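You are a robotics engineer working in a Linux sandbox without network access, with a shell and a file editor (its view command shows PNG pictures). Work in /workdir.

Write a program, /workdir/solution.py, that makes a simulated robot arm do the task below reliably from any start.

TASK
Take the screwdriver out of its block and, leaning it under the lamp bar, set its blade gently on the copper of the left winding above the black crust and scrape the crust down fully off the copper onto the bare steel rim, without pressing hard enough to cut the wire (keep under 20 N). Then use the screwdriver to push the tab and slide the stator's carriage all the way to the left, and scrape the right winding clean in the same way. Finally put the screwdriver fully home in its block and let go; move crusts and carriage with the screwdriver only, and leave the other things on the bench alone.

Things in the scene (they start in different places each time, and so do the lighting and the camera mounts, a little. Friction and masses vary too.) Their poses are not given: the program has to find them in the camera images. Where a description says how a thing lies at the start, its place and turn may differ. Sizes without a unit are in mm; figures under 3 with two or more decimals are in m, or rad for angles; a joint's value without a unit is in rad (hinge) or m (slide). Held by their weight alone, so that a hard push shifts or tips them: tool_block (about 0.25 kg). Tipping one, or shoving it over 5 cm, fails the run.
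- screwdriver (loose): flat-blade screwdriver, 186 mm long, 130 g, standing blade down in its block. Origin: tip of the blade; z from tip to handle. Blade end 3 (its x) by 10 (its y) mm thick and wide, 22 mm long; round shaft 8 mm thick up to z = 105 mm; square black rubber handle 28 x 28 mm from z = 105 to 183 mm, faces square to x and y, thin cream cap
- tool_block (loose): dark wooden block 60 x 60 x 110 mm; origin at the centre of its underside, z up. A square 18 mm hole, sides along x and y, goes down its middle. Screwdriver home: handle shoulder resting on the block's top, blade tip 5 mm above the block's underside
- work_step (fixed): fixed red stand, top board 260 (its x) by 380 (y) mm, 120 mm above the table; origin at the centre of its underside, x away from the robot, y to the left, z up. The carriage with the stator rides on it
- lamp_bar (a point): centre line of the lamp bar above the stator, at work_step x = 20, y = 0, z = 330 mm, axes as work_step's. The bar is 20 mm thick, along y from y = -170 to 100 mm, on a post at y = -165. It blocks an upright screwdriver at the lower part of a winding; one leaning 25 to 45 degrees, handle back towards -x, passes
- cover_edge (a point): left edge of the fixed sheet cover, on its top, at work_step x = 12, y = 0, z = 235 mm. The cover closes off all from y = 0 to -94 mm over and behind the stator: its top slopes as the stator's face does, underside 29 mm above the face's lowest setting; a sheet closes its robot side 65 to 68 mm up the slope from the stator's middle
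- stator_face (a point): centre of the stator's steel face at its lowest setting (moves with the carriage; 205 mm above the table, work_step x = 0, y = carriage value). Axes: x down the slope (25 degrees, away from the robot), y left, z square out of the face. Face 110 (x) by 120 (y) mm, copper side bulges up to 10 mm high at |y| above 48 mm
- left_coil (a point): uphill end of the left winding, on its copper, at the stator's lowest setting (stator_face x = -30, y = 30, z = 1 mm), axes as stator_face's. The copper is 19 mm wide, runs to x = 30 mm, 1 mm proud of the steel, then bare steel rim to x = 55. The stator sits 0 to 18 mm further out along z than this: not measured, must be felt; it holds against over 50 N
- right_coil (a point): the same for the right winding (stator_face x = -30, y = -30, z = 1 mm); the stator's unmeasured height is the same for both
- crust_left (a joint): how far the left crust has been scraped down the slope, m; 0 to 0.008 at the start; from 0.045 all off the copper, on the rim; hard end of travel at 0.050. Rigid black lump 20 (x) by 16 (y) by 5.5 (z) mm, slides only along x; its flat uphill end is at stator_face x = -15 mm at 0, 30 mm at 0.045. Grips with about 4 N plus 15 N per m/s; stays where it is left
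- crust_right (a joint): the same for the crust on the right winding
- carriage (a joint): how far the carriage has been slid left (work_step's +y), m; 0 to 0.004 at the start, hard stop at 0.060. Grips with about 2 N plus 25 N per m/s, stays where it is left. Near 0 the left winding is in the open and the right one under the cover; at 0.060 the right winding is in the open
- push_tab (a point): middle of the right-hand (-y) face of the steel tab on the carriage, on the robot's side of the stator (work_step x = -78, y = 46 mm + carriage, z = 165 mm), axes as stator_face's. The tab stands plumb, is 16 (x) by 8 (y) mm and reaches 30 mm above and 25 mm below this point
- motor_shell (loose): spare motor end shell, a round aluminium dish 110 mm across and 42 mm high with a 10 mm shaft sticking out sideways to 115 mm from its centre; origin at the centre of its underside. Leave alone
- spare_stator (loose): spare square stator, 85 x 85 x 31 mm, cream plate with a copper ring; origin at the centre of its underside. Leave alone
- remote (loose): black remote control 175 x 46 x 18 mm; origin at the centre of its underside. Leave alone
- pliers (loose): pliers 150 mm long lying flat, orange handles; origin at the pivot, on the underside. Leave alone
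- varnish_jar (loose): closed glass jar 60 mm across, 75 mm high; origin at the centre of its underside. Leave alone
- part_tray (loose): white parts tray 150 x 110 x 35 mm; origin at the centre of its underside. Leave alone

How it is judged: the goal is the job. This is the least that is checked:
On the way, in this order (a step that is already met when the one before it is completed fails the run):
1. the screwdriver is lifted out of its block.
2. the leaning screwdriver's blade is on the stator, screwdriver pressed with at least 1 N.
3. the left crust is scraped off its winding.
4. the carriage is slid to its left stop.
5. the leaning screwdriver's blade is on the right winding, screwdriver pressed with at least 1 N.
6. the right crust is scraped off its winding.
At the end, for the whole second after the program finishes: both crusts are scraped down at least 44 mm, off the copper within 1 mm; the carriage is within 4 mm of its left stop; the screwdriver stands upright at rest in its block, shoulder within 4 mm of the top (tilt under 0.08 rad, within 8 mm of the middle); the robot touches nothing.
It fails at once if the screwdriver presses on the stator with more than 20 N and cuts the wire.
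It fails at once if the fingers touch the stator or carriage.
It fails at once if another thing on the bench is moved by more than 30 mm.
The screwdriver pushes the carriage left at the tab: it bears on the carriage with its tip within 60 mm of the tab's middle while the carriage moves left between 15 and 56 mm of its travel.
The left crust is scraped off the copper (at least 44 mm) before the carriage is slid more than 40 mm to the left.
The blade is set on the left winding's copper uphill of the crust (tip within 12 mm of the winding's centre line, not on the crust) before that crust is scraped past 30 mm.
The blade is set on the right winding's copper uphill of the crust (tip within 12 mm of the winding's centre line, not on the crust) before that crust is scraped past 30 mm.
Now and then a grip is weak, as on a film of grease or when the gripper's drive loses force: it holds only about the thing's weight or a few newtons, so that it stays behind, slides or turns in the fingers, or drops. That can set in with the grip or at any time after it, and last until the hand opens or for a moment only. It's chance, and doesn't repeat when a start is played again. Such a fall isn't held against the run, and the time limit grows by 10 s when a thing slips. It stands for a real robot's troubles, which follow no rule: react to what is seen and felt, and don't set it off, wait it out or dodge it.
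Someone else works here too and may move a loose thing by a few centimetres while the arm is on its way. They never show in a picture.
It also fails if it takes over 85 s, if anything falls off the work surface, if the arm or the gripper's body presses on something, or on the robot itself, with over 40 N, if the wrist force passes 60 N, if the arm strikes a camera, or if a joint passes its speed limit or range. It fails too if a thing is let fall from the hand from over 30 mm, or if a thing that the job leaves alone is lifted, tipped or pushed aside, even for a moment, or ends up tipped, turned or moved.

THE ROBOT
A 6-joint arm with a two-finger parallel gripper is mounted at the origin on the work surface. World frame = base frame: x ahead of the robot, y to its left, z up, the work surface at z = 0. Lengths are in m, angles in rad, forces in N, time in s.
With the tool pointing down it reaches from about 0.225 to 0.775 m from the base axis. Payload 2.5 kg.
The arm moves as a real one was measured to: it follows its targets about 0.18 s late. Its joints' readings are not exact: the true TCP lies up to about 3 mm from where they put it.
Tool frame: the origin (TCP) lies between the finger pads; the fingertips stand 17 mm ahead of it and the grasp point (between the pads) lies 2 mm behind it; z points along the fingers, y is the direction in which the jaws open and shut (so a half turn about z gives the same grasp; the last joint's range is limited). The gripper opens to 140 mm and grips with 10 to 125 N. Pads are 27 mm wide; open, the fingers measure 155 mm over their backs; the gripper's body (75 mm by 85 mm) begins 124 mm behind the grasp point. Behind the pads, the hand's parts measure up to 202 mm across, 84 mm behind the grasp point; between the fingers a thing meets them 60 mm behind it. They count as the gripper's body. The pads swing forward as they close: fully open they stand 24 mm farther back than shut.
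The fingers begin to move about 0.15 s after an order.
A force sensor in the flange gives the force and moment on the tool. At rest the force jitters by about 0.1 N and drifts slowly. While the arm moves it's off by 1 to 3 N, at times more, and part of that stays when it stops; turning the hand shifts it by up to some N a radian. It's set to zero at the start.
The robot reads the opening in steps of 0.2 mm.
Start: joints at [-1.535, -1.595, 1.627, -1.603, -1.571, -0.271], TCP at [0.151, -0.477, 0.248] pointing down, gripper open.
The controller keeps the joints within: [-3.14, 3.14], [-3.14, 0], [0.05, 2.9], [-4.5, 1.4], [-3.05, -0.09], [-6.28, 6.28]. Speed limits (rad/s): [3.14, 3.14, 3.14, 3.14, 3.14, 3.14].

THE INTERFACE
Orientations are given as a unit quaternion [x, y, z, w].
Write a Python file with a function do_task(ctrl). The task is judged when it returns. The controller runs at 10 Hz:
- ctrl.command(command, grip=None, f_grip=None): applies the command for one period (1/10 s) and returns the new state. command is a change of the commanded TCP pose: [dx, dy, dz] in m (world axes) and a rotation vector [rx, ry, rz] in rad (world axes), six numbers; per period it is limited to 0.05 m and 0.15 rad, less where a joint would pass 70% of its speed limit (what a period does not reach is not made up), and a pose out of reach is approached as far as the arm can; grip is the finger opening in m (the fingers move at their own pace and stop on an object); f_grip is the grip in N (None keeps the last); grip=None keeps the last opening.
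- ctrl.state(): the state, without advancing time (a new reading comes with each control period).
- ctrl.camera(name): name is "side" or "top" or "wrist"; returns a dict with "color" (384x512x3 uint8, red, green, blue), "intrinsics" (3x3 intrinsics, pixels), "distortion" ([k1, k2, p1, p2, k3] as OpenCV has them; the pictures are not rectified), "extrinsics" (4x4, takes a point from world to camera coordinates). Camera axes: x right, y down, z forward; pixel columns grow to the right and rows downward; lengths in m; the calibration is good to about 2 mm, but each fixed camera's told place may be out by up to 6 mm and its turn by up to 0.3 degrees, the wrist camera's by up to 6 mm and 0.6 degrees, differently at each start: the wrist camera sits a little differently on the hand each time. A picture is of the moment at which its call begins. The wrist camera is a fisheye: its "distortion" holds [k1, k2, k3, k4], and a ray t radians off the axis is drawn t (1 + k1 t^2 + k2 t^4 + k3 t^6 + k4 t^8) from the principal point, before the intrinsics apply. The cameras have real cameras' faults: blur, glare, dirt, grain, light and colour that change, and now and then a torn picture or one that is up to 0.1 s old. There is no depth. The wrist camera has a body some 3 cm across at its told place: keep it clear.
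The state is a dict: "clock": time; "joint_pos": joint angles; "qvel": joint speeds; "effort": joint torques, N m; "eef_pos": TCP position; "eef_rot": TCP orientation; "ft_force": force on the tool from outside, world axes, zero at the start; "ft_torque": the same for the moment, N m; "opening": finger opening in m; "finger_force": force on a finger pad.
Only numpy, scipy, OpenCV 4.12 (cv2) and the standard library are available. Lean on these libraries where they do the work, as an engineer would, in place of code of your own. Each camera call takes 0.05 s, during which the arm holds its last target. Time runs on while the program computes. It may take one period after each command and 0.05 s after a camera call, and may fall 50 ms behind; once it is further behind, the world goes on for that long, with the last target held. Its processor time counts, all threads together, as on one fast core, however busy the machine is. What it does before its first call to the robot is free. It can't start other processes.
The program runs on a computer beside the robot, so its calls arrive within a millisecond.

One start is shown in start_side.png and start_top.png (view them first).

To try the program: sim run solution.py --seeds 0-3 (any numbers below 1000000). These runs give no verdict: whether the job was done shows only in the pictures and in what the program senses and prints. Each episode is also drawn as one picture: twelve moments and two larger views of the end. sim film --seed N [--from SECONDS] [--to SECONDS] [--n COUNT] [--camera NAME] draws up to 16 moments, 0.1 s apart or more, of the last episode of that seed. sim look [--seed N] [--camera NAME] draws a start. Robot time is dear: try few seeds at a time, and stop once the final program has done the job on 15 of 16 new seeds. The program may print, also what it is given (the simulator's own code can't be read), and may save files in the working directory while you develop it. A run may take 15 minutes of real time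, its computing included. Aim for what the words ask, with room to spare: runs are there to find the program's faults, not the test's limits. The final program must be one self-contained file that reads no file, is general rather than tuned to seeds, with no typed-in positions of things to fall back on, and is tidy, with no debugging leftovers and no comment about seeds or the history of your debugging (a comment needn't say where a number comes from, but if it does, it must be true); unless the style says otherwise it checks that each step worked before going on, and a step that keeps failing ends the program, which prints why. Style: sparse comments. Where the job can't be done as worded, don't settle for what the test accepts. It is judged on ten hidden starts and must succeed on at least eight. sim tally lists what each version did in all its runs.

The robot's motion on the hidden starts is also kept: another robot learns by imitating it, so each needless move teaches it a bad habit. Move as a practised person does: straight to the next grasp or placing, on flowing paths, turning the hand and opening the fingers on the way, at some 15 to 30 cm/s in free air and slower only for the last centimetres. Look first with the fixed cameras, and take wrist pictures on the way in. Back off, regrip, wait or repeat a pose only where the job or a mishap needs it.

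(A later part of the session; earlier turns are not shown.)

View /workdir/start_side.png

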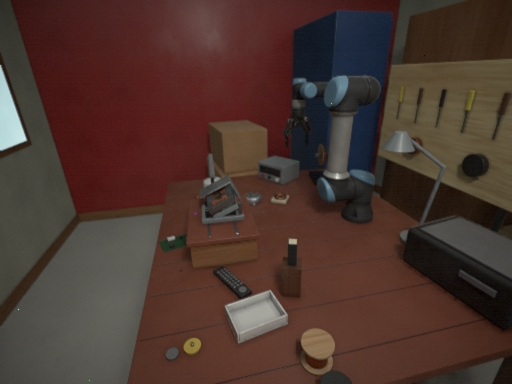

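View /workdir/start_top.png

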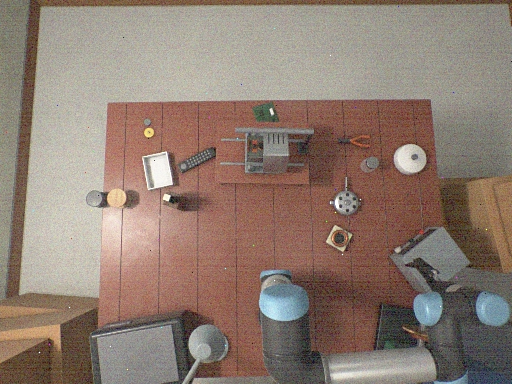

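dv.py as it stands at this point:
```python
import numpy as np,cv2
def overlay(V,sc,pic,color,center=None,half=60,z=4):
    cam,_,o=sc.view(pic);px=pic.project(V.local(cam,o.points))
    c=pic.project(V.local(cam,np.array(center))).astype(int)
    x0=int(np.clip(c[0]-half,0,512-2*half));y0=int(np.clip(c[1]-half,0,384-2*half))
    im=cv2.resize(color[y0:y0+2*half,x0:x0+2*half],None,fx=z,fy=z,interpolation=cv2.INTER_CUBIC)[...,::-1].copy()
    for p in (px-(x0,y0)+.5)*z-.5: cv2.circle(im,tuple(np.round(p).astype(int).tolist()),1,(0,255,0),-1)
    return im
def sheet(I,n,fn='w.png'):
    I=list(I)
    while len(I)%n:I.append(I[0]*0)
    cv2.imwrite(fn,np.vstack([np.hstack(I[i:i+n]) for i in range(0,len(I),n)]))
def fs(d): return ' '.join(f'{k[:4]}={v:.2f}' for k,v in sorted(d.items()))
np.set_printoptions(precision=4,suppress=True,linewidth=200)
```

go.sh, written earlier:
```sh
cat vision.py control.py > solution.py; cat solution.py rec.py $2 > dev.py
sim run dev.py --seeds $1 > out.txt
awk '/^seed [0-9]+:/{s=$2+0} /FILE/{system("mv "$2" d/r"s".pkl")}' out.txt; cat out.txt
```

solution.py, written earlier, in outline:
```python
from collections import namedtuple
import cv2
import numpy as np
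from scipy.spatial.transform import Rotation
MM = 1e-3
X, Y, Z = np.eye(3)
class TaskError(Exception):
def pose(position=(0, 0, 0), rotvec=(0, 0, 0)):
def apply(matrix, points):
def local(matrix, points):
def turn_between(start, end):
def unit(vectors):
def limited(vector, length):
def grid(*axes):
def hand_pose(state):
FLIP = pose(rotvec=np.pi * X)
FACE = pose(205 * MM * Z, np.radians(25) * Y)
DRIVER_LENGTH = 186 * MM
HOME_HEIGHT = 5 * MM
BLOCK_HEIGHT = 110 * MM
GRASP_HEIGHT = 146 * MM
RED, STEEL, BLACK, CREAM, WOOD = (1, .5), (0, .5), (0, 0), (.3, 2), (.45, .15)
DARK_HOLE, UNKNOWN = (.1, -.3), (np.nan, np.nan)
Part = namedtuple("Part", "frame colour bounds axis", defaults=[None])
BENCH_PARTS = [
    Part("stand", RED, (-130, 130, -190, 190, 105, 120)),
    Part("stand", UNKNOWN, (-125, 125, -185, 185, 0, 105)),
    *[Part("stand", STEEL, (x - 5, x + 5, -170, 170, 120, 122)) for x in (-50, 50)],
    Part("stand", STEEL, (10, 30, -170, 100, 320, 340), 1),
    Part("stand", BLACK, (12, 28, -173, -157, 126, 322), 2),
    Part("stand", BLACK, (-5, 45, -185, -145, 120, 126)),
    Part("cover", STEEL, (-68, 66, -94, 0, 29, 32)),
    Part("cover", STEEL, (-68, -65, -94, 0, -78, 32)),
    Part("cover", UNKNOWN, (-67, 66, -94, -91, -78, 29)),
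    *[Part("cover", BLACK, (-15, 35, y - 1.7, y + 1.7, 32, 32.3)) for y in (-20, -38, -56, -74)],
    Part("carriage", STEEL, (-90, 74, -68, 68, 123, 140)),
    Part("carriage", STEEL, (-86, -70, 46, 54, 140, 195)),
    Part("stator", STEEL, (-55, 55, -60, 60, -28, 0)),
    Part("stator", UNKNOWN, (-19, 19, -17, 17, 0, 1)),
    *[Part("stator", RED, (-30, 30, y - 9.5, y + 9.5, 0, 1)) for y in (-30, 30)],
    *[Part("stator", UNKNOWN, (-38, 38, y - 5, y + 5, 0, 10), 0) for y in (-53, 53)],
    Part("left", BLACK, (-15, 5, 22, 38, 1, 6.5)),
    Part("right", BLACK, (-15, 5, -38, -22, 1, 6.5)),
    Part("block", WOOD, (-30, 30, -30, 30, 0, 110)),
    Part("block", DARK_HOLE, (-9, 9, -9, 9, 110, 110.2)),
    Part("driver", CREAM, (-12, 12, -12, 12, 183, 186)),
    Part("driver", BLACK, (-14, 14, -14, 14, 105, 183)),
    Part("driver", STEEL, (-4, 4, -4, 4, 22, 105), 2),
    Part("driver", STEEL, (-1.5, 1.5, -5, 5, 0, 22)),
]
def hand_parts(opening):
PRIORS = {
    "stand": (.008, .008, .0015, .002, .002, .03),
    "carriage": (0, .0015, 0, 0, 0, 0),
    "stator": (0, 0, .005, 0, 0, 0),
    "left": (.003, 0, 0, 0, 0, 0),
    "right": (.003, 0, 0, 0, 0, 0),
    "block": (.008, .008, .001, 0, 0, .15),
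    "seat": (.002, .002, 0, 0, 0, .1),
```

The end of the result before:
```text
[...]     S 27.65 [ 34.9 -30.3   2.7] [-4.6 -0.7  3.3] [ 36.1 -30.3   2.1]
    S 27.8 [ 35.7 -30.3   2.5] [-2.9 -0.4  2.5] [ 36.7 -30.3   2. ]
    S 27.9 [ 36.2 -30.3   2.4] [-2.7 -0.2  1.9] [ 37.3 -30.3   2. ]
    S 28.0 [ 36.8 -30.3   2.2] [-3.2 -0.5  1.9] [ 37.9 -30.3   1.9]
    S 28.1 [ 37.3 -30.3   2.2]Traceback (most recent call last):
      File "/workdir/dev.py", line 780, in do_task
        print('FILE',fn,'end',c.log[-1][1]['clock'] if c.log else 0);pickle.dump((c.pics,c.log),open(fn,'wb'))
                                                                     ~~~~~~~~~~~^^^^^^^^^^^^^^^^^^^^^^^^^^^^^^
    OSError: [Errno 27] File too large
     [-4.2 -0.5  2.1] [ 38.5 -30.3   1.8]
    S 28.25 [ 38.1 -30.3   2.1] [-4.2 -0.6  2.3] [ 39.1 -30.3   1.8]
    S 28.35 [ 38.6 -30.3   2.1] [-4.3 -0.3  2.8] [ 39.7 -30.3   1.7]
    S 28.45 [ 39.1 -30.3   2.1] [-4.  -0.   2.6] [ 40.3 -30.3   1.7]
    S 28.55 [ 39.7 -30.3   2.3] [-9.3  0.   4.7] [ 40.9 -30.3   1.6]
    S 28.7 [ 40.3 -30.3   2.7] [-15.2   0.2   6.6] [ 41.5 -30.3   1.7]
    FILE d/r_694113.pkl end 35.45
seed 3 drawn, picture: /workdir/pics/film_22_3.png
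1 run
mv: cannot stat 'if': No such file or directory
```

```bash
cd /workdir; ls -la d/r*; rm -f d/r*.pkl; python3 - <<'E'
s=open('rec.py').read()
s=s.replace("        fn='d/r_","        for p in c.pics: p['color']=cv2.imencode('.jpg',p['color'],[cv2.IMWRITE_JPEG_QUALITY,94,cv2.IMWRITE_JPEG_SAMPLING_FACTOR,cv2.IMWRITE_JPEG_SAMPLING_FACTOR_444])[1]\n        fn='d/r_")
open('rec.py','w').write(s)
E
cat >> dv.py <<'E'
import pickle
def load(seed):
    P,L=pickle.load(open(f'd/r{seed}.pkl','rb'))
    for p in P:p['color']=cv2.imdecode(p['color'],1)
    return P,L
def scene_at(V,p,key='post'):
    sc=V.Scene();sc.__dict__.update({k:(v.copy() if hasattr(v,'copy') else v) for k,v in p.get(key,p['pre']).items()});return sc
E
cat > show.py <<'E'
import solution as V,sys
from dv import *
P,L=load(sys.argv[1]);I=[]
if len(sys.argv)==2:
    for p in P:
        sc=scene_at(V,p);print('%.2f'%p['t'],*[n[:2]+str((sc[n]*1000).round(1).tolist()).replace(',','') for n in ('stand','block','grip' if sc.held else 'seat','wrist','stator','carriage','left','right')],fs(p.get('shares',{})))
for t in sys.argv[2:]:
    p=min(P[2:],key=lambda p:abs(p['t']-float(t)));sc=scene_at(V,p)
    im=overlay(V,sc,V.Picture(p['name'],p),p['color'],V.apply(sc.hand,[0,0,.12]),64,4);cv2.putText(im,'%.2f'%p['t'],(5,20),0,.7,(0,255,255),2);I.append(im)
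if I:sheet(I,4)
E
sed -i 's/\/FILE\//\/^ *FILE\//' go.sh; sh go.sh 3 | grep -v '^    [TSC] '; python3 show.py 3 | awk 'NR%3==0'; python3 show.py 3 1.5 2.2 4 5 6 7 10 14 16 22 32 33
```

View /workdir/w.png

View /workdir/pics/film_22_3.png

```text
-rw-r--r-- 1 agent agent 67108864 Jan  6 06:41 d/r3.pkl
seed 3: ran (36.75 s, 0.1 s of it while the program computed)
  peaks (forces smoothed over 0.04 s; joint_speed as a share of its limit): {'wrist_N': 15.47, 'joint_speed': 0.37}
  printed:
    FILE d/r_694113.pkl end 35.3
seed 3 drawn, picture: /workdir/pics/film_23_3.png
1 run
0.20 st[585.1 57.8 0.3 -0.2 -0.2 37.9] bl[399.2 -286.6 0.2 -244.9] se[0.3 -0.7 22.5] wr[0.0 0.0 0.0 0.0 0.0 0.0] st12.9 ca3.0 le3.4 ri3.8 
0.65 st[584.0 60.4 0.4 -0.2 -0.1 37.2] bl[397.7 -284.6 0.4 -246.0] se[0.1 1.0 13.3] wr[-0.6 -2.5 0.2 2.1 -1.3 9.8] st12.9 ca3.0 le3.4 ri3.8 bloc=0.78 driv=0.89
1.10 st[585.2 61.9 0.9 -0.4 -0.4 37.8] bl[397.7 -284.3 -0.4 -252.9] se[1.4 1.8 -90.9] wr[-0.3 -1.5 -1.2 0.1 1.3 14.3] st12.8 ca2.9 le3.4 ri3.8 bloc=0.75 driv=0.91 stan=0.91
1.55 st[584.9 61.9 1.2 0.0 -0.2 35.8] bl[398.7 -284.9 -0.5 -260.3] se[1.0 1.5 -68.9] wr[-1.5 -1.8 -1.0 0.2 3.0 14.4] st12.7 ca2.8 le3.4 ri3.8 bloc=0.74 carr=0.71 cove=0.79 driv=0.76 stan=0.98
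2.00 st[585.0 62.4 1.0 0.4 0.3 33.8] bl[399.5 -285.4 -0.1 -260.5] se[0.7 1.2 -57.9] wr[-2.1 -2.2 -0.8 1.1 2.9 12.3] st12.1 ca2.6 le3.5 ri3.8 bloc=0.69 carr=0.21 cove=0.51 driv=0.62 stan=0.92 stat=0.55
2.45 st[585.5 61.8 0.8 1.1 0.9 33.3] bl[399.5 -285.7 0.0 -262.3] se[0.5 0.8 -41.8] wr[-2.8 -2.3 -0.7 1.8 3.5 11.2] st11.9 ca2.6 le3.6 ri3.8 bloc=0.68 carr=0.21 cove=0.00 driv=0.85 stan=0.96
3.40 st[585.6 62.5 0.6 1.1 0.9 34.0] bl[399.4 -285.5 0.3 -264.2] gr[0.1 -0.0 -0.6 -0.1 8.7 -0.3] wr[-2.9 -1.8 -0.7 2.6 3.4 11.4] st12.0 ca2.6 le3.6 ri3.8 bloc=0.39 carr=0.22 cove=0.00 driv=0.95 stan=1.00
3.85 st[585.8 62.8 0.4 1.5 1.1 34.7] bl[399.9 -285.2 0.3 -263.8] gr[-0.0 -0.0 -0.7 -0.1 13.5 -1.2] wr[-2.9 -1.8 -0.7 2.7 3.2 11.8] st12.0 ca2.6 le3.6 ri3.8 bloc=0.42 carr=0.29 cove=0.00 driv=0.84 stan=0.96
4.30 st[585.6 63.1 0.1 2.2 1.6 35.6] bl[400.1 -284.8 0.4 -265.6] gr[-0.2 -0.0 -0.7 -0.2 13.8 -1.6] wr[-2.9 -1.7 -0.8 2.7 4.0 12.8] st11.9 ca2.7 le3.6 ri3.8 bloc=0.61 carr=0.00 cove=0.38 driv=0.20 stan=0.95 stat=0.71
4.75 st[584.9 62.2 0.5 1.2 0.6 36.8] bl[400.0 -284.6 0.1 -265.9] gr[-0.0 -0.1 -0.9 0.7 13.6 -2.2] wr[-2.7 -1.8 -0.7 3.1 3.3 12.5] st11.4 ca2.2 le2.9 ri3.8 bloc=0.32 carr=0.57 cove=0.56 driv=0.88 left=0.75 stan=0.77 stat=0.89
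5.20 st[584.1 61.2 1.7 0.7 -0.2 38.2] bl[400.2 -284.6 0.1 -266.1] gr[-0.0 -0.1 -0.7 2.0 13.8 -4.4] wr[-2.6 -1.8 -0.5 3.2 3.0 12.8] st11.5 ca1.5 le3.0 ri3.8 bloc=0.64 carr=0.90 cove=0.54 driv=0.51 left=0.60 stan=0.88 stat=0.91
5.65 st[583.7 60.5 3.7 0.2 -1.2 38.8] bl[399.9 -284.4 0.1 -267.0] gr[-0.4 -0.1 -0.8 3.0 13.3 -5.9] wr[-2.4 -1.3 -0.3 3.3 2.4 13.6] st11.6 ca1.3 le3.1 ri3.8 carr=0.92 cove=0.96 driv=0.48 left=0.70 stan=0.89 stat=0.96
6.10 st[583.8 60.4 4.4 -0.5 -1.5 38.9] bl[399.7 -284.3 0.2 -267.7] gr[-0.6 -0.1 -0.8 2.9 13.1 -6.6] wr[-2.3 -1.1 -0.3 3.4 2.4 14.3] st11.7 ca1.4 le3.2 ri3.8 cove=1.00 driv=0.21 left=0.60 stan=0.90 stat=0.76
6.55 st[583.7 59.7 4.3 -0.7 -2.0 39.1] bl[399.7 -284.3 0.2 -268.0] gr[-0.6 -0.1 -0.9 3.0 12.1 -7.3] wr[-2.3 -1.1 -0.4 3.4 2.5 14.7] st11.6 ca1.8 le3.5 ri3.8 carr=1.00 cove=0.97 driv=0.64 left=0.58 stan=0.85 stat=0.79
7.00 st[583.8 59.2 4.2 -1.1 -2.1 39.1] bl[399.7 -284.4 0.3 -268.3] gr[-0.7 -0.1 -1.1 3.3 11.1 -7.6] wr[-2.3 -1.1 -0.5 3.5 2.7 15.0] st11.6 ca2.0 le3.7 ri3.8 carr=1.00 cove=0.97 driv=0.64 left=0.50 stan=0.84 stat=0.81
9.85 st[583.9 59.1 4.2 -1.2 -2.1 39.0] bl[399.7 -284.4 0.3 -268.3] gr[-0.7 -0.1 -1.1 3.5 11.0 -7.7] wr[-2.3 -1.1 -0.5 3.5 2.7 15.1] st11.6 ca2.1 le3.7 ri3.8 
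11.20 st[583.9 59.1 4.2 -1.2 -2.1 39.0] bl[399.7 -284.4 0.3 -268.3] gr[-0.7 -0.1 -1.1 3.5 11.0 -7.7] wr[-2.3 -1.1 -0.5 3.5 2.7 15.1] st11.6 ca2.1 le3.7 ri3.8 
12.55 st[583.9 59.1 4.2 -1.2 -2.1 39.0] bl[399.7 -284.4 0.3 -268.3] gr[-0.7 -0.1 -1.1 3.5 11.0 -7.7] wr[-2.3 -1.1 -0.5 3.5 2.7 15.1] st11.6 ca2.1 le3.7 ri3.8 
13.90 st[583.9 59.1 4.2 -1.2 -2.1 39.0] bl[399.7 -284.4 0.3 -268.3] gr[-0.7 -0.1 -1.1 3.5 11.0 -7.7] wr[-2.3 -1.1 -0.5 3.5 2.7 15.1] st11.6 ca2.1 le3.7 ri3.8 
14.45 st[584.1 58.4 4.3 -1.5 -1.1 39.1] bl[399.7 -284.5 0.4 -268.5] gr[-0.7 -0.1 -1.2 3.6 10.5 -9.0] wr[-2.3 -1.1 -0.6 3.6 2.9 15.3] st11.6 ca2.2 le49.5 ri3.8 cove=1.00 driv=0.63 left=0.83 stan=0.85 stat=0.87
14.90 st[584.4 58.5 4.4 -1.7 -0.6 38.6] bl[399.7 -284.6 0.3 -268.6] gr[-0.7 -0.1 -1.3 3.5 10.5 -9.4] wr[-2.3 -1.2 -0.6 3.5 2.9 15.4] st11.6 ca2.2 le48.9 ri3.8 carr=1.00 cove=0.99 driv=0.70 left=0.80 stan=0.92 stat=0.89
15.35 st[584.8 58.8 4.0 -1.8 0.0 38.1] bl[400.3 -285.1 0.8 -269.4] gr[-0.7 -0.1 -1.4 3.6 10.7 -10.1] wr[-2.2 -1.1 -0.4 3.5 2.7 15.9] st11.7 ca2.3 le48.6 ri3.8 bloc=0.59 carr=0.89 cove=0.95 driv=0.64 left=0.75 stan=0.92 stat=0.86
15.80 st[584.9 58.8 3.8 -1.7 0.6 38.4] bl[400.8 -285.5 1.2 -270.1] gr[-0.8 -0.1 -1.5 3.3 10.3 -10.6] wr[-2.1 -1.1 -0.4 3.7 2.4 16.2] st11.7 ca2.3 le48.4 ri3.8 bloc=0.54 carr=1.00 cove=0.97 driv=0.52 left=0.83 stan=0.88 stat=0.91
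17.15 st[584.9 58.8 3.8 -1.7 0.6 38.4] bl[400.8 -285.5 1.2 -270.1] gr[-0.8 -0.1 -1.5 3.3 10.3 -10.6] wr[-2.1 -1.1 -0.4 3.7 2.4 16.2] st11.7 ca2.3 le48.4 ri3.8 
18.50 st[584.9 58.8 3.8 -1.7 0.6 38.4] bl[400.8 -285.5 1.2 -270.1] gr[-0.8 -0.1 -1.5 3.3 10.3 -10.6] wr[-2.1 -1.1 -0.4 3.7 2.4 16.2] st11.7 ca2.3 le48.4 ri3.8 
19.55 st[585.2 58.8 3.1 -1.6 0.9 38.0] bl[400.7 -285.6 1.3 -270.5] gr[-1.0 -0.1 -1.6 3.2 10.1 -11.3] wr[-2.1 -0.9 -0.4 3.8 2.5 16.6] st11.7 ca59.6 le48.4 ri1.6 bloc=1.00 carr=0.96 cove=0.89 driv=0.67 left=0.83 righ=0.93 stan=0.88 stat=0.94
20.00 st[585.4 58.6 2.7 -1.3 1.3 37.9] bl[400.8 -285.8 1.9 -270.6] gr[-1.0 -0.1 -1.6 3.3 10.1 -11.7] wr[-2.1 -0.8 -0.3 3.9 2.6 16.8] st11.8 ca59.7 le48.3 ri1.1 bloc=1.00 carr=0.82 cove=0.90 driv=0.08 left=0.83 righ=0.64 stan=0.85 stat=0.83
20.45 st[585.0 58.1 2.7 -1.2 1.1 37.2] bl[400.7 -285.7 1.9 -270.8] gr[-1.1 -0.1 -2.0 3.2 9.6 -12.2] wr[-2.0 -0.8 -0.3 4.0 2.3 17.1] st11.8 ca59.7 le48.2 ri1.1 cove=0.98 driv=0.48 left=0.80 righ=0.70 stan=0.90 stat=0.89
20.90 st[584.5 58.2 2.0 -1.4 0.4 36.6] bl[400.5 -285.6 1.5 -271.1] gr[-1.1 -0.1 -2.2 3.5 9.6 -12.6] wr[-2.0 -0.8 -0.1 4.0 2.2 17.4] st11.8 ca59.6 le48.2 ri1.2 cove=1.00 driv=0.68 left=0.90 righ=0.75 stan=0.85 stat=0.86
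21.35 st[584.5 58.1 1.9 -1.7 -0.0 36.2] bl[400.5 -285.6 1.5 -271.2] gr[-1.1 -0.1 -2.2 3.9 9.7 -13.1] wr[-2.0 -0.9 -0.0 4.0 2.1 17.6] st11.8 ca59.7 le48.1 ri1.3 cove=0.98 driv=0.61 left=0.80 righ=0.75 stan=0.82 stat=0.84
23.80 st[584.5 58.1 1.9 -1.9 -0.2 36.0] bl[400.5 -285.6 1.5 -271.3] gr[-1.1 -0.1 -2.1 4.1 9.6 -13.4] wr[-2.0 -0.9 -0.0 3.9 2.1 17.6] st11.8 ca59.7 le48.1 ri1.3 
25.15 st[584.5 58.1 1.9 -1.9 -0.2 36.0] bl[400.5 -285.6 1.5 -271.3] gr[-1.1 -0.1 -2.1 4.1 9.6 -13.4] wr[-2.0 -0.9 -0.0 3.9 2.1 17.6] st11.8 ca59.7 le48.1 ri1.3 
26.50 st[584.5 58.1 1.9 -1.9 -0.2 36.0] bl[400.5 -285.6 1.5 -271.3] gr[-1.1 -0.1 -2.1 4.1 9.6 -13.4] wr[-2.0 -0.9 -0.0 3.9 2.1 17.6] st11.8 ca59.7 le48.1 ri1.3 
27.85 st[584.5 58.1 1.9 -1.9 -0.2 36.0] bl[400.5 -285.6 1.5 -271.3] gr[-1.1 -0.1 -2.1 4.1 9.6 -13.4] wr[-2.0 -0.9 -0.0 3.9 2.1 17.6] st11.8 ca59.7 le48.1 ri1.3 
28.80 st[584.5 58.0 2.2 -2.0 0.0 36.1] bl[400.5 -285.6 1.6 -271.3] gr[-1.1 -0.1 -2.2 4.2 9.5 -13.9] wr[-2.0 -0.8 -0.1 4.1 2.2 17.6] st11.8 ca59.7 le48.1 ri49.3 cove=1.00 driv=0.62 left=0.75 righ=0.78 stan=0.82 stat=1.00
29.25 st[584.4 57.9 2.2 -2.2 0.3 35.9] bl[400.4 -285.7 1.6 -271.3] gr[-1.2 -0.1 -2.2 4.3 9.3 -14.5] wr[-1.9 -0.8 -0.1 4.1 2.2 17.7] st11.8 ca59.7 le48.1 ri49.0 cove=1.00 driv=0.61 left=0.80 righ=0.80 stan=0.83 stat=0.86
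29.70 st[584.1 58.0 1.9 -2.4 -0.1 35.8] bl[400.4 -285.6 1.6 -271.5] gr[-1.2 -0.1 -2.2 4.4 9.0 -14.9] wr[-1.9 -0.7 -0.1 4.3 2.2 17.8] st11.8 ca59.7 le48.1 ri48.7 carr=0.67 cove=0.97 driv=0.52 left=0.80 righ=0.90 stan=0.91 stat=0.98
30.15 st[584.0 58.0 1.7 -2.5 -0.4 34.8] bl[400.3 -285.6 1.6 -271.7] gr[-1.2 -0.2 -2.2 4.5 8.9 -15.1] wr[-1.9 -0.7 -0.2 4.3 2.2 18.0] st11.8 ca59.7 le48.0 ri48.5 carr=0.95 cove=0.92 driv=0.68 left=0.70 righ=0.80 stan=0.90 stat=0.95
30.60 st[584.2 58.1 1.3 -2.8 -0.6 33.8] bl[400.2 -284.1 2.0 -271.5] gr[-1.3 -0.2 -2.3 4.6 8.9 -15.5] wr[-1.9 -0.6 -0.1 4.3 2.3 18.0] st11.8 ca59.7 le48.0 ri48.3 bloc=0.64 carr=0.95 cove=0.67 driv=0.74 left=0.90 righ=1.00 stan=0.78 stat=0.92
31.05 st[584.9 58.3 1.6 -3.7 -1.2 33.3] bl[399.6 -284.4 2.0 -271.7] gr[-1.3 -0.2 -2.4 4.8 9.0 -15.8] wr[-2.0 -0.7 -0.2 4.3 2.5 17.9] st11.8 ca59.7 le48.0 ri48.2 bloc=0.61 carr=0.50 cove=0.76 driv=0.68 left=1.00 righ=1.00 stan=0.85 stat=0.86
31.50 st[585.1 58.5 1.6 -2.3 -0.9 33.4] bl[399.4 -284.9 0.6 -272.8] gr[-1.3 -0.2 -2.5 4.9 9.0 -16.2] wr[-1.9 -0.6 -0.1 4.4 2.4 18.2] st11.8 ca59.7 le47.9 ri48.3 bloc=0.49 carr=0.10 cove=0.70 driv=0.71 left=1.00 righ=0.75 stan=0.93 stat=0.45
31.95 st[585.1 58.7 1.6 -1.3 0.1 33.7] bl[399.6 -285.0 -0.1 -273.7] gr[-1.3 -0.2 -2.5 5.3 9.1 -16.9] wr[-1.8 -0.7 -0.1 4.4 2.1 18.3] st11.8 ca59.7 le47.9 ri48.3 bloc=0.56 carr=0.08 cove=0.59 driv=0.68 left=1.00 stan=0.97 stat=0.60
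32.40 st[585.1 58.9 1.7 -0.8 0.6 33.7] bl[399.4 -285.0 -0.6 -274.9] gr[-1.3 -0.2 -2.7 5.7 9.1 -17.4] wr[-1.8 -0.7 -0.2 4.3 2.0 18.4] st11.7 ca59.7 le47.9 ri48.3 bloc=0.62 carr=0.07 cove=0.56 driv=0.72 left=1.00 stan=0.98 stat=0.50
32.85 st[585.2 59.0 1.8 -0.3 1.0 33.6] bl[399.4 -284.9 -1.0 -276.1] gr[-1.3 -0.2 -2.8 5.8 9.1 -17.9] wr[-1.7 -0.8 -0.2 4.3 1.9 18.4] st11.7 ca59.7 le47.9 ri48.3 bloc=0.47 carr=0.07 cove=0.54 driv=0.52 stan=0.97 stat=0.22
33.30 st[585.3 59.4 1.6 -0.0 1.5 33.7] bl[399.1 -285.0 -0.8 -276.8] gr[-1.3 -0.2 -2.8 5.8 9.3 -18.1] wr[-1.7 -0.9 -0.2 4.1 1.7 18.4] st11.7 ca59.7 le47.9 ri48.3 bloc=0.45 carr=0.11 cove=0.00 driv=0.74 stan=0.96
```

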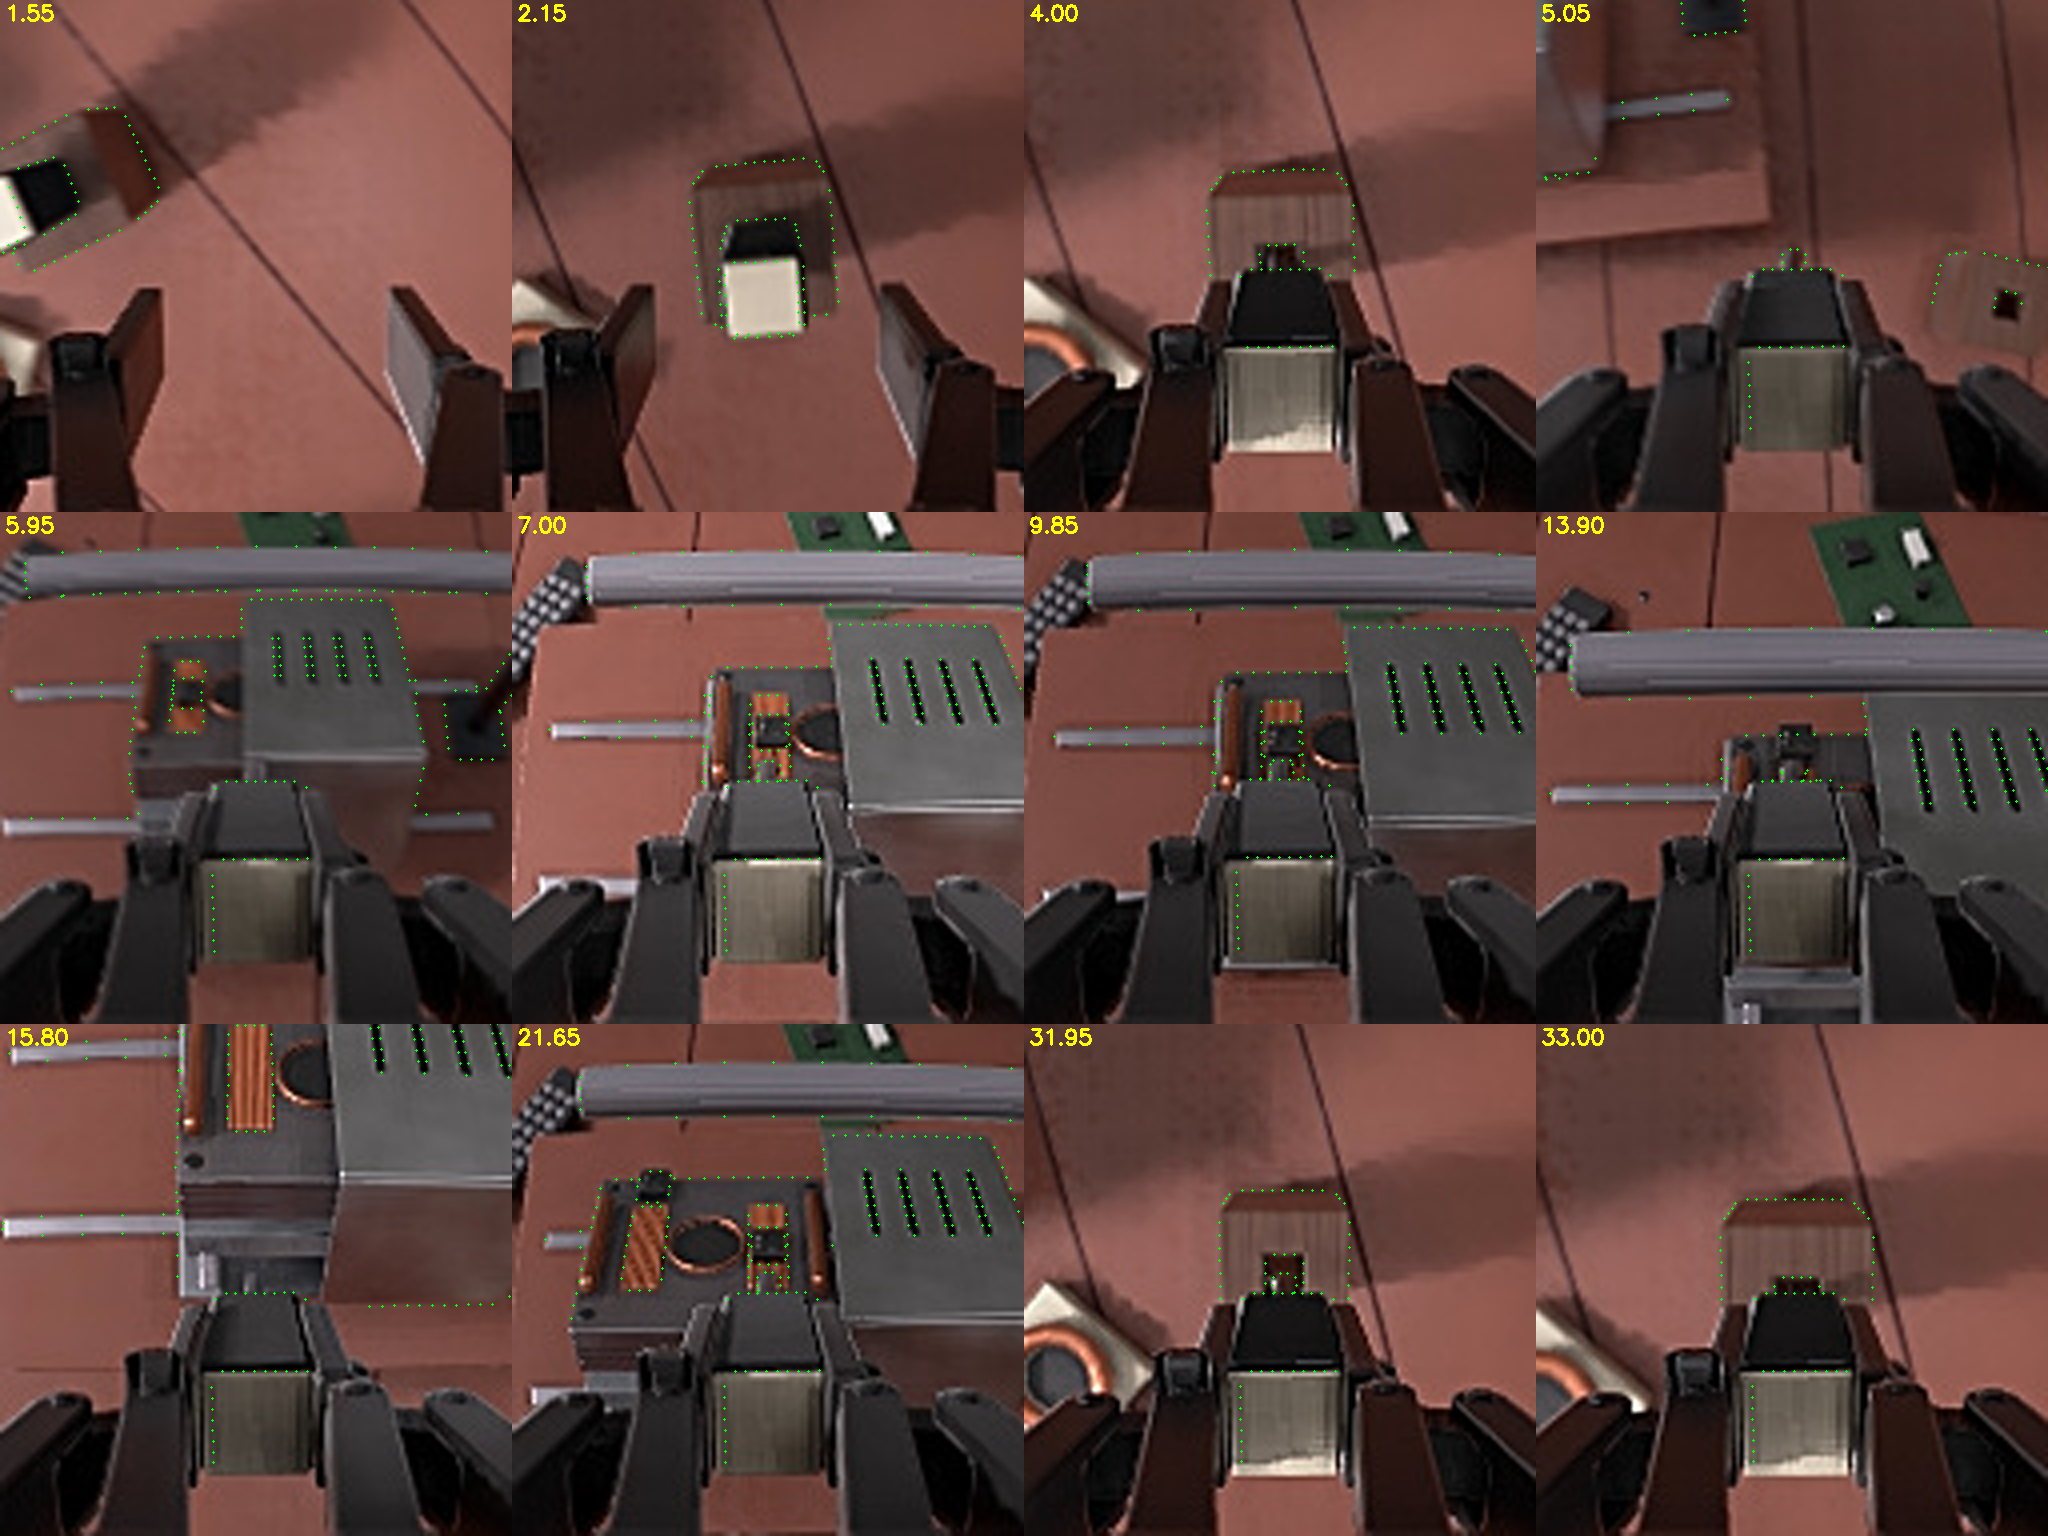

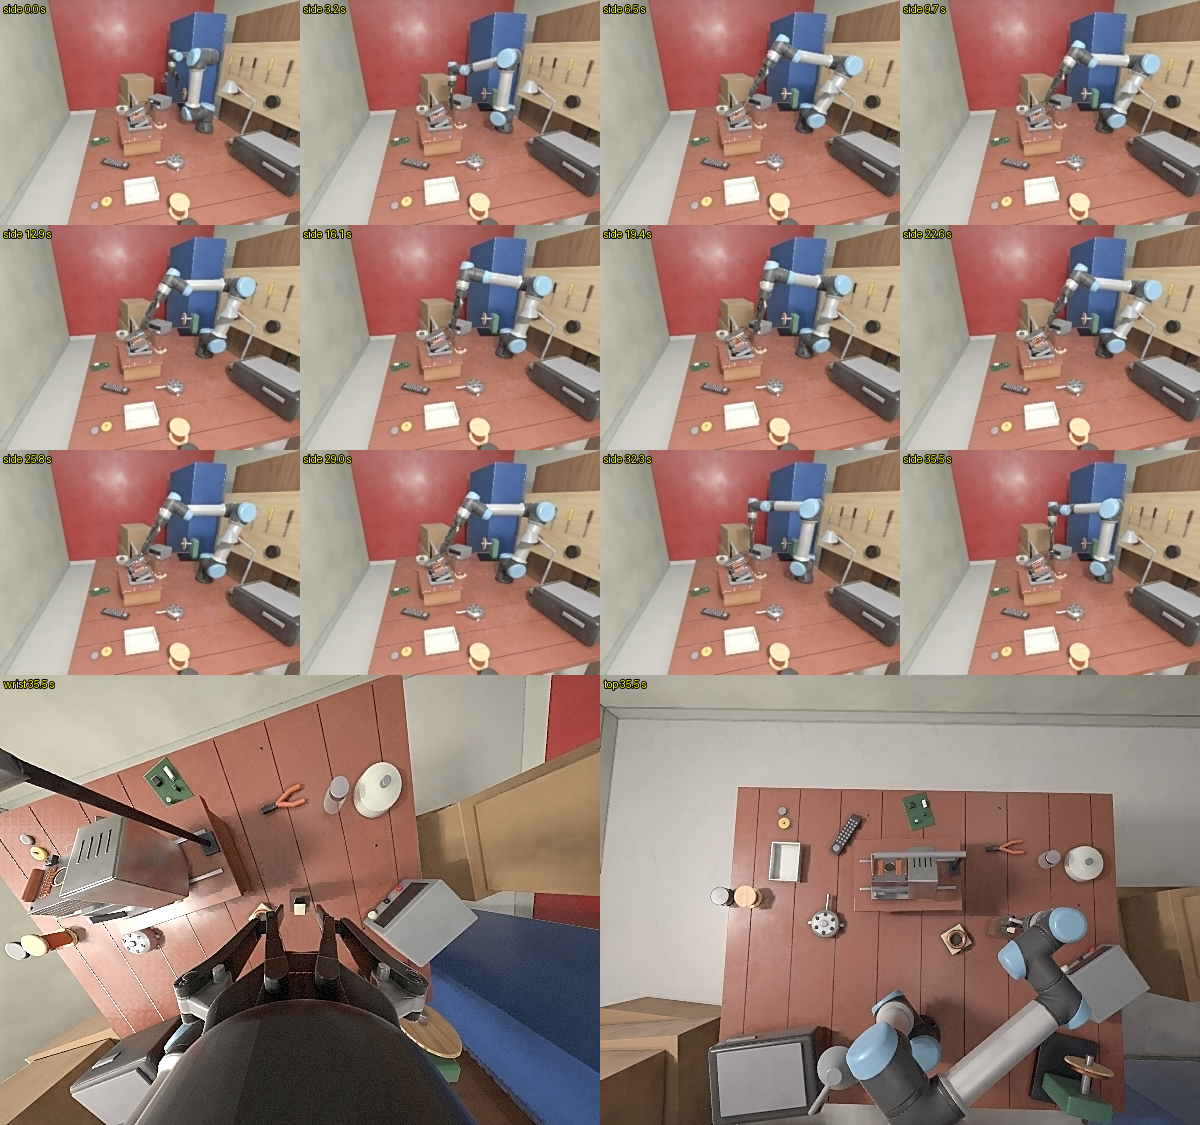

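```bash
cd /workdir; cat > zoom.py <<'E'
import solution as V,sys
from dv import *
P,L=load(sys.argv[1]);I=[]
for t in sys.argv[2:]:
    p=min(P[2:],key=lambda p:abs(p['t']-float(t)));sc=scene_at(V,p)
    im=overlay(V,sc,V.Picture(p['name'],p),((p['color']/255)**.7*255).astype('u1'),sc.frame('driver')[:3,3],20,12);cv2.putText(im,'%.2f'%p['t'],(5,20),0,.7,(0,255,255),2);I.append(im)
sheet(I,4)
E
python3 zoom.py 3 4.75 5.05 5.35 7 8.8 9.85 13.9 15.8 18.5 21.6 30.9 31.95; sim film --seed 3 --from 5 --to 8 --n 4 --camera side
```

View /workdir/w.png

```text
picture: /workdir/pics/part_0_3.png
```

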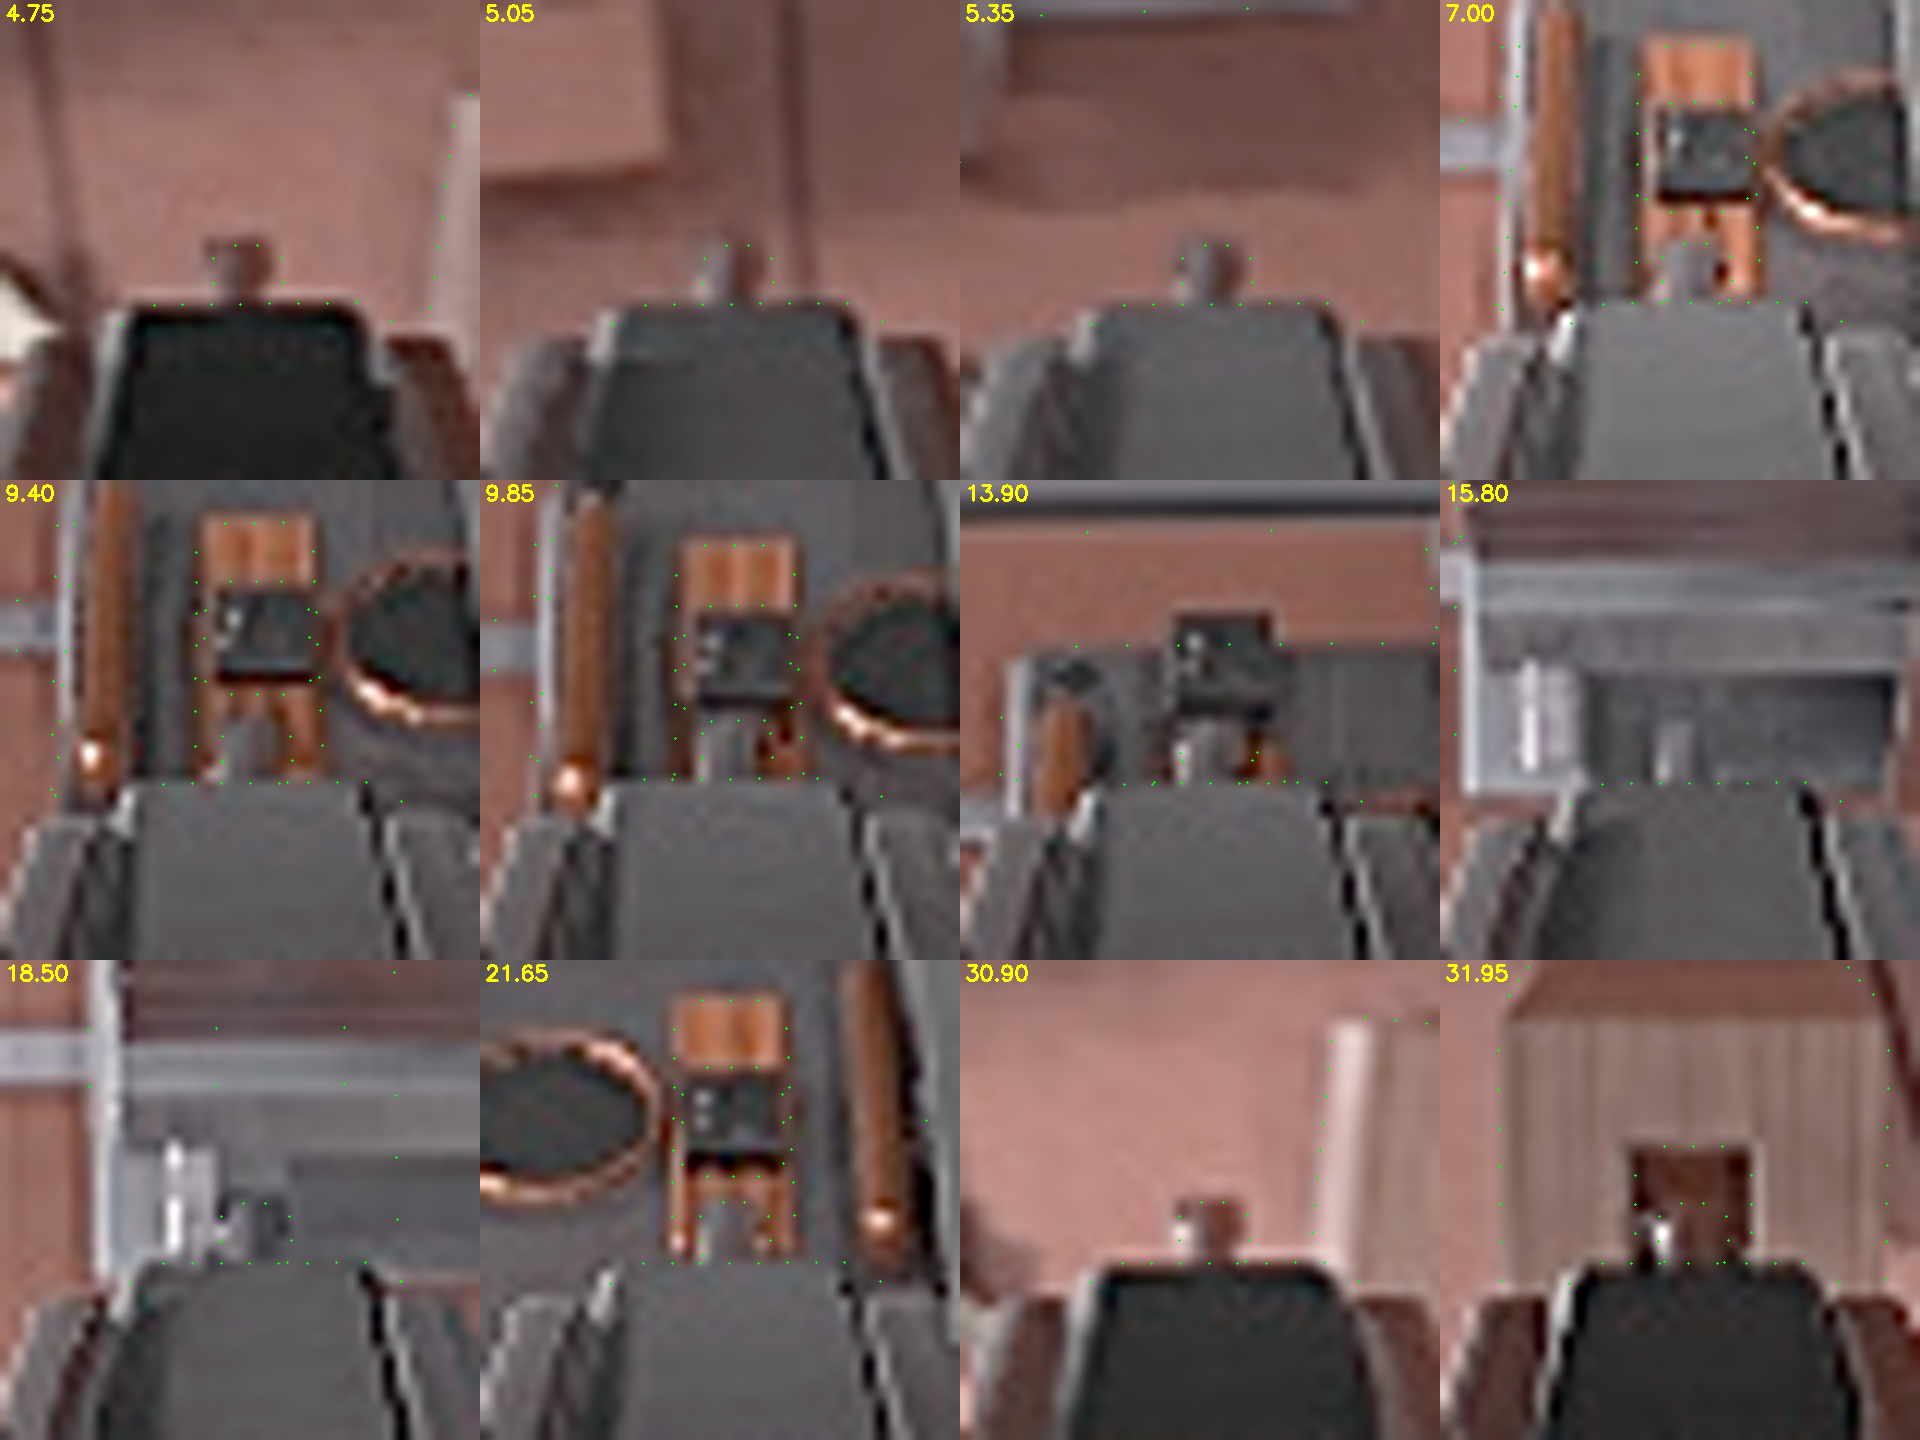

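```bash
cd /workdir; grep '^    [TS] ' out.txt | awk 'NR>14 && NR<36 || NR>62 && NR<112 || NR>132' | cut -c5-75
```

```text
T 8.7 [-19.9  30.4   0.4] [-0.1  0.2  0. ]
T 8.8 [-19.5  30.4   0. ] [-0.3  0.4  0.1]
T 8.9 [-19.   30.4  -0.4] [ 0.   0.1 -0.1]
T 9.0 [-18.6  30.4  -0.8] [0.3 0.  0.2]
T 9.1 [-18.2  30.5  -1.2] [0.2 0.4 0.4]
T 9.2 [-17.7  30.4  -1.5] [-0.2  0.1  0.8]
T 9.3 [-17.3  30.4  -1.7] [-0.7  0.1  1.8]
S 9.4 [-16.7  30.4  -1.9] [-0.9  0.1  2.1] [-14.5  30.4  -2.5]
S 9.55 [-15.1  30.4  -2.1] [-0.9 -0.1  2.8] [-12.5  30.4  -2.6]
S 9.65 [-13.6  30.4  -2.1] [-0.8 -0.   2.5] [-10.5  30.4  -2.6]
S 9.75 [-11.9  30.4  -2.2] [-0.5  0.1  3.2] [-8.5 30.4 -2.7]
S 9.85 [-9.9 30.4 -2.2] [-1.1 -0.1  3.2] [-6.5 30.4 -2.7]
S 10.0 [-7.5 30.4 -2. ] [-5.  0.  4.] [-4.5 30.4 -2.7]
S 10.1 [-5.9 30.4 -1.9] [-4.8  0.4  4.3] [-2.5 30.4 -2.7]
S 10.2 [-4.  30.4 -2. ] [-5.4  0.   4.3] [-0.5 30.4 -2.7]
S 10.3 [-2.1 30.4 -1.9] [-5.4 -0.5  4.3] [ 1.5 30.4 -2.6]
S 10.45 [ 0.5 30.4 -1.9] [-5.4 -0.   3.6] [ 3.5 30.4 -2.6]
S 10.55 [ 2.1 30.4 -1.9] [-5.3  0.2  4.1] [ 5.5 30.4 -2.6]
S 10.65 [ 4.  30.4 -1.9] [-5.3  0.   3.1] [ 7.5 30.4 -2.5]
S 10.75 [ 5.9 30.4 -1.9] [-4.6  0.1  3.6] [ 9.5 30.4 -2.6]
S 10.9 [ 8.5 30.4 -1.9] [-5.1 -0.4  3.8] [11.5 30.4 -2.6]
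S 14.05 [38.3 30.4 -2. ] [-13.6   0.3   5.8] [39.5 30.5 -2.8]
T 21.8 [-27.  -30.    6.2] [ 0.1 -0.3  0.2]
T 21.9 [-26.7 -30.    5.9] [0.3 0.1 0.1]
T 22.0 [-26.3 -30.    5.6] [ 0.3  0.1 -0. ]
T 22.1 [-25.9 -30.    5.2] [0.  0.  0.1]
T 22.2 [-25.5 -30.    4.7] [ 0.   0.1 -0. ]
T 22.3 [-25.1 -30.    4.3] [-0.2  0.   0.1]
T 22.4 [-24.6 -30.    3.9] [-0.3  0.2 -0.1]
T 22.5 [-24.2 -30.    3.5] [-0.1 -0.   0.2]
T 22.6 [-23.8 -30.    3.1] [-0.1 -0.1  0.4]
T 22.7 [-23.3 -30.    2.6] [-0.2 -0.   0.3]
T 22.8 [-22.9 -30.    2.2] [ 0.1 -0.2  0.2]
T 22.9 [-22.5 -30.    1.8] [-0.1  0.2  0.1]
T 23.0 [-22.  -30.    1.4] [ 0.3 -0.2  0.1]
T 23.1 [-21.6 -30.    1. ] [-0.   0.2  0.1]
T 23.2 [-21.2 -30.    0.6] [0.4 0.1 0.2]
T 23.3 [-20.7 -30.    0.2] [0.7 0.1 0.2]
T 23.4 [-20.3 -30.   -0.3] [ 0.5 -0.2  0.2]
T 23.5 [-19.9 -30.   -0.7] [ 0.5 -0.2  0.3]
T 23.6 [-19.4 -30.   -0.9] [ 0.2 -0.1  1. ]
T 23.7 [-19.  -30.   -1.1] [-0.3  0.1  1.7]
S 23.8 [-18.4 -30.   -1.3] [-0.4  0.4  2.2] [-16.2 -30.   -2. ]
S 23.95 [-16.8 -30.   -1.5] [-0.8  0.4  2.9] [-14.2 -30.   -2.1]
S 24.05 [-15.3 -30.   -1.5] [-0.1  0.3  3.2] [-12.2 -30.   -2.1]
S 24.15 [-13.6 -30.   -1.5] [-0.9  0.1  2.6] [-10.2 -30.   -2.1]
S 24.25 [-11.7 -30.   -1.3] [-4.8  0.4  4.3] [ -8.2 -30.   -2.1]
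S 24.4 [ -9.1 -30.   -1.3] [-5.1  0.2  4.3] [ -6.2 -30.   -2.1]
S 24.5 [ -7.5 -30.1  -1.3] [-5.2  0.1  4.5] [ -4.2 -30.   -2.1]
S 24.6 [ -5.7 -30.   -1.3] [-5.  -0.1  4.8] [ -2.2 -30.   -2. ]
S 24.7 [ -3.8 -30.   -1.2] [-4.5 -0.7  4.7] [ -0.2 -30.   -2. ]
S 24.85 [ -1.2 -30.1  -1.3] [-4.7 -0.   3.8] [  1.8 -30.   -1.9]
S 24.95 [  0.5 -30.   -1.2] [-5.2  0.   4.3] [  3.8 -30.   -1.9]
S 25.05 [  2.3 -30.1  -1.2] [-4.7  0.7  4.2] [  5.8 -30.   -1.8]
S 25.15 [  4.2 -30.1  -1.2] [-4.6  0.1  4.1] [  7.8 -30.   -1.8]
S 25.3 [  6.8 -30.1  -1.2] [-4.8 -0.1  4.1] [  9.8 -30.   -1.8]
S 25.4 [  8.4 -30.1  -1.2] [-4.8  0.1  3.9] [ 11.8 -30.   -1.8]
S 25.5 [ 10.3 -30.1  -1.1] [-5.  -0.3  3.6] [ 13.8 -30.   -1.7]
S 25.6 [ 12.2 -30.   -1.1] [-4.9 -0.1  3.7] [ 15.8 -30.   -1.7]
S 25.75 [ 14.8 -30.   -1.1] [-4.9  0.2  3.8] [ 17.8 -30.   -1.7]
S 25.85 [ 16.4 -30.1  -1.1] [-4.7 -0.6  4.1] [ 19.8 -30.   -1.7]
S 25.95 [ 18.3 -30.1  -1.1] [-4.5 -0.5  3.3] [ 21.8 -30.   -1.7]
S 26.05 [ 20.2 -30.1  -1.1] [-4.6 -0.3  3.2] [ 23.8 -30.   -1.7]
S 26.2 [ 22.8 -30.1  -1.1] [-4.7  0.1  3.7] [ 25.8 -30.   -1.7]
S 26.3 [ 24.3 -30.1  -1.1] [-4.5  0.   3.5] [ 26.4 -30.   -1.7]
S 26.4 [ 25.5 -30.1  -1. ] [-4.5 -0.2  3.9] [ 27.  -30.   -1.7]
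S 26.5 [ 26.3 -30.1  -1. ] [-4.8  0.1  3.7] [ 27.6 -30.   -1.7]
S 26.65 [ 27.2 -30.1  -1.1] [-4.7 -0.2  3.5] [ 28.2 -30.   -1.7]
S 26.75 [ 27.7 -30.1  -1. ] [-4.5 -0.2  3.7] [ 28.8 -30.   -1.7]
S 26.85 [ 28.3 -30.1  -1. ] [-4.4 -0.2  3.6] [ 29.4 -30.   -1.7]
```

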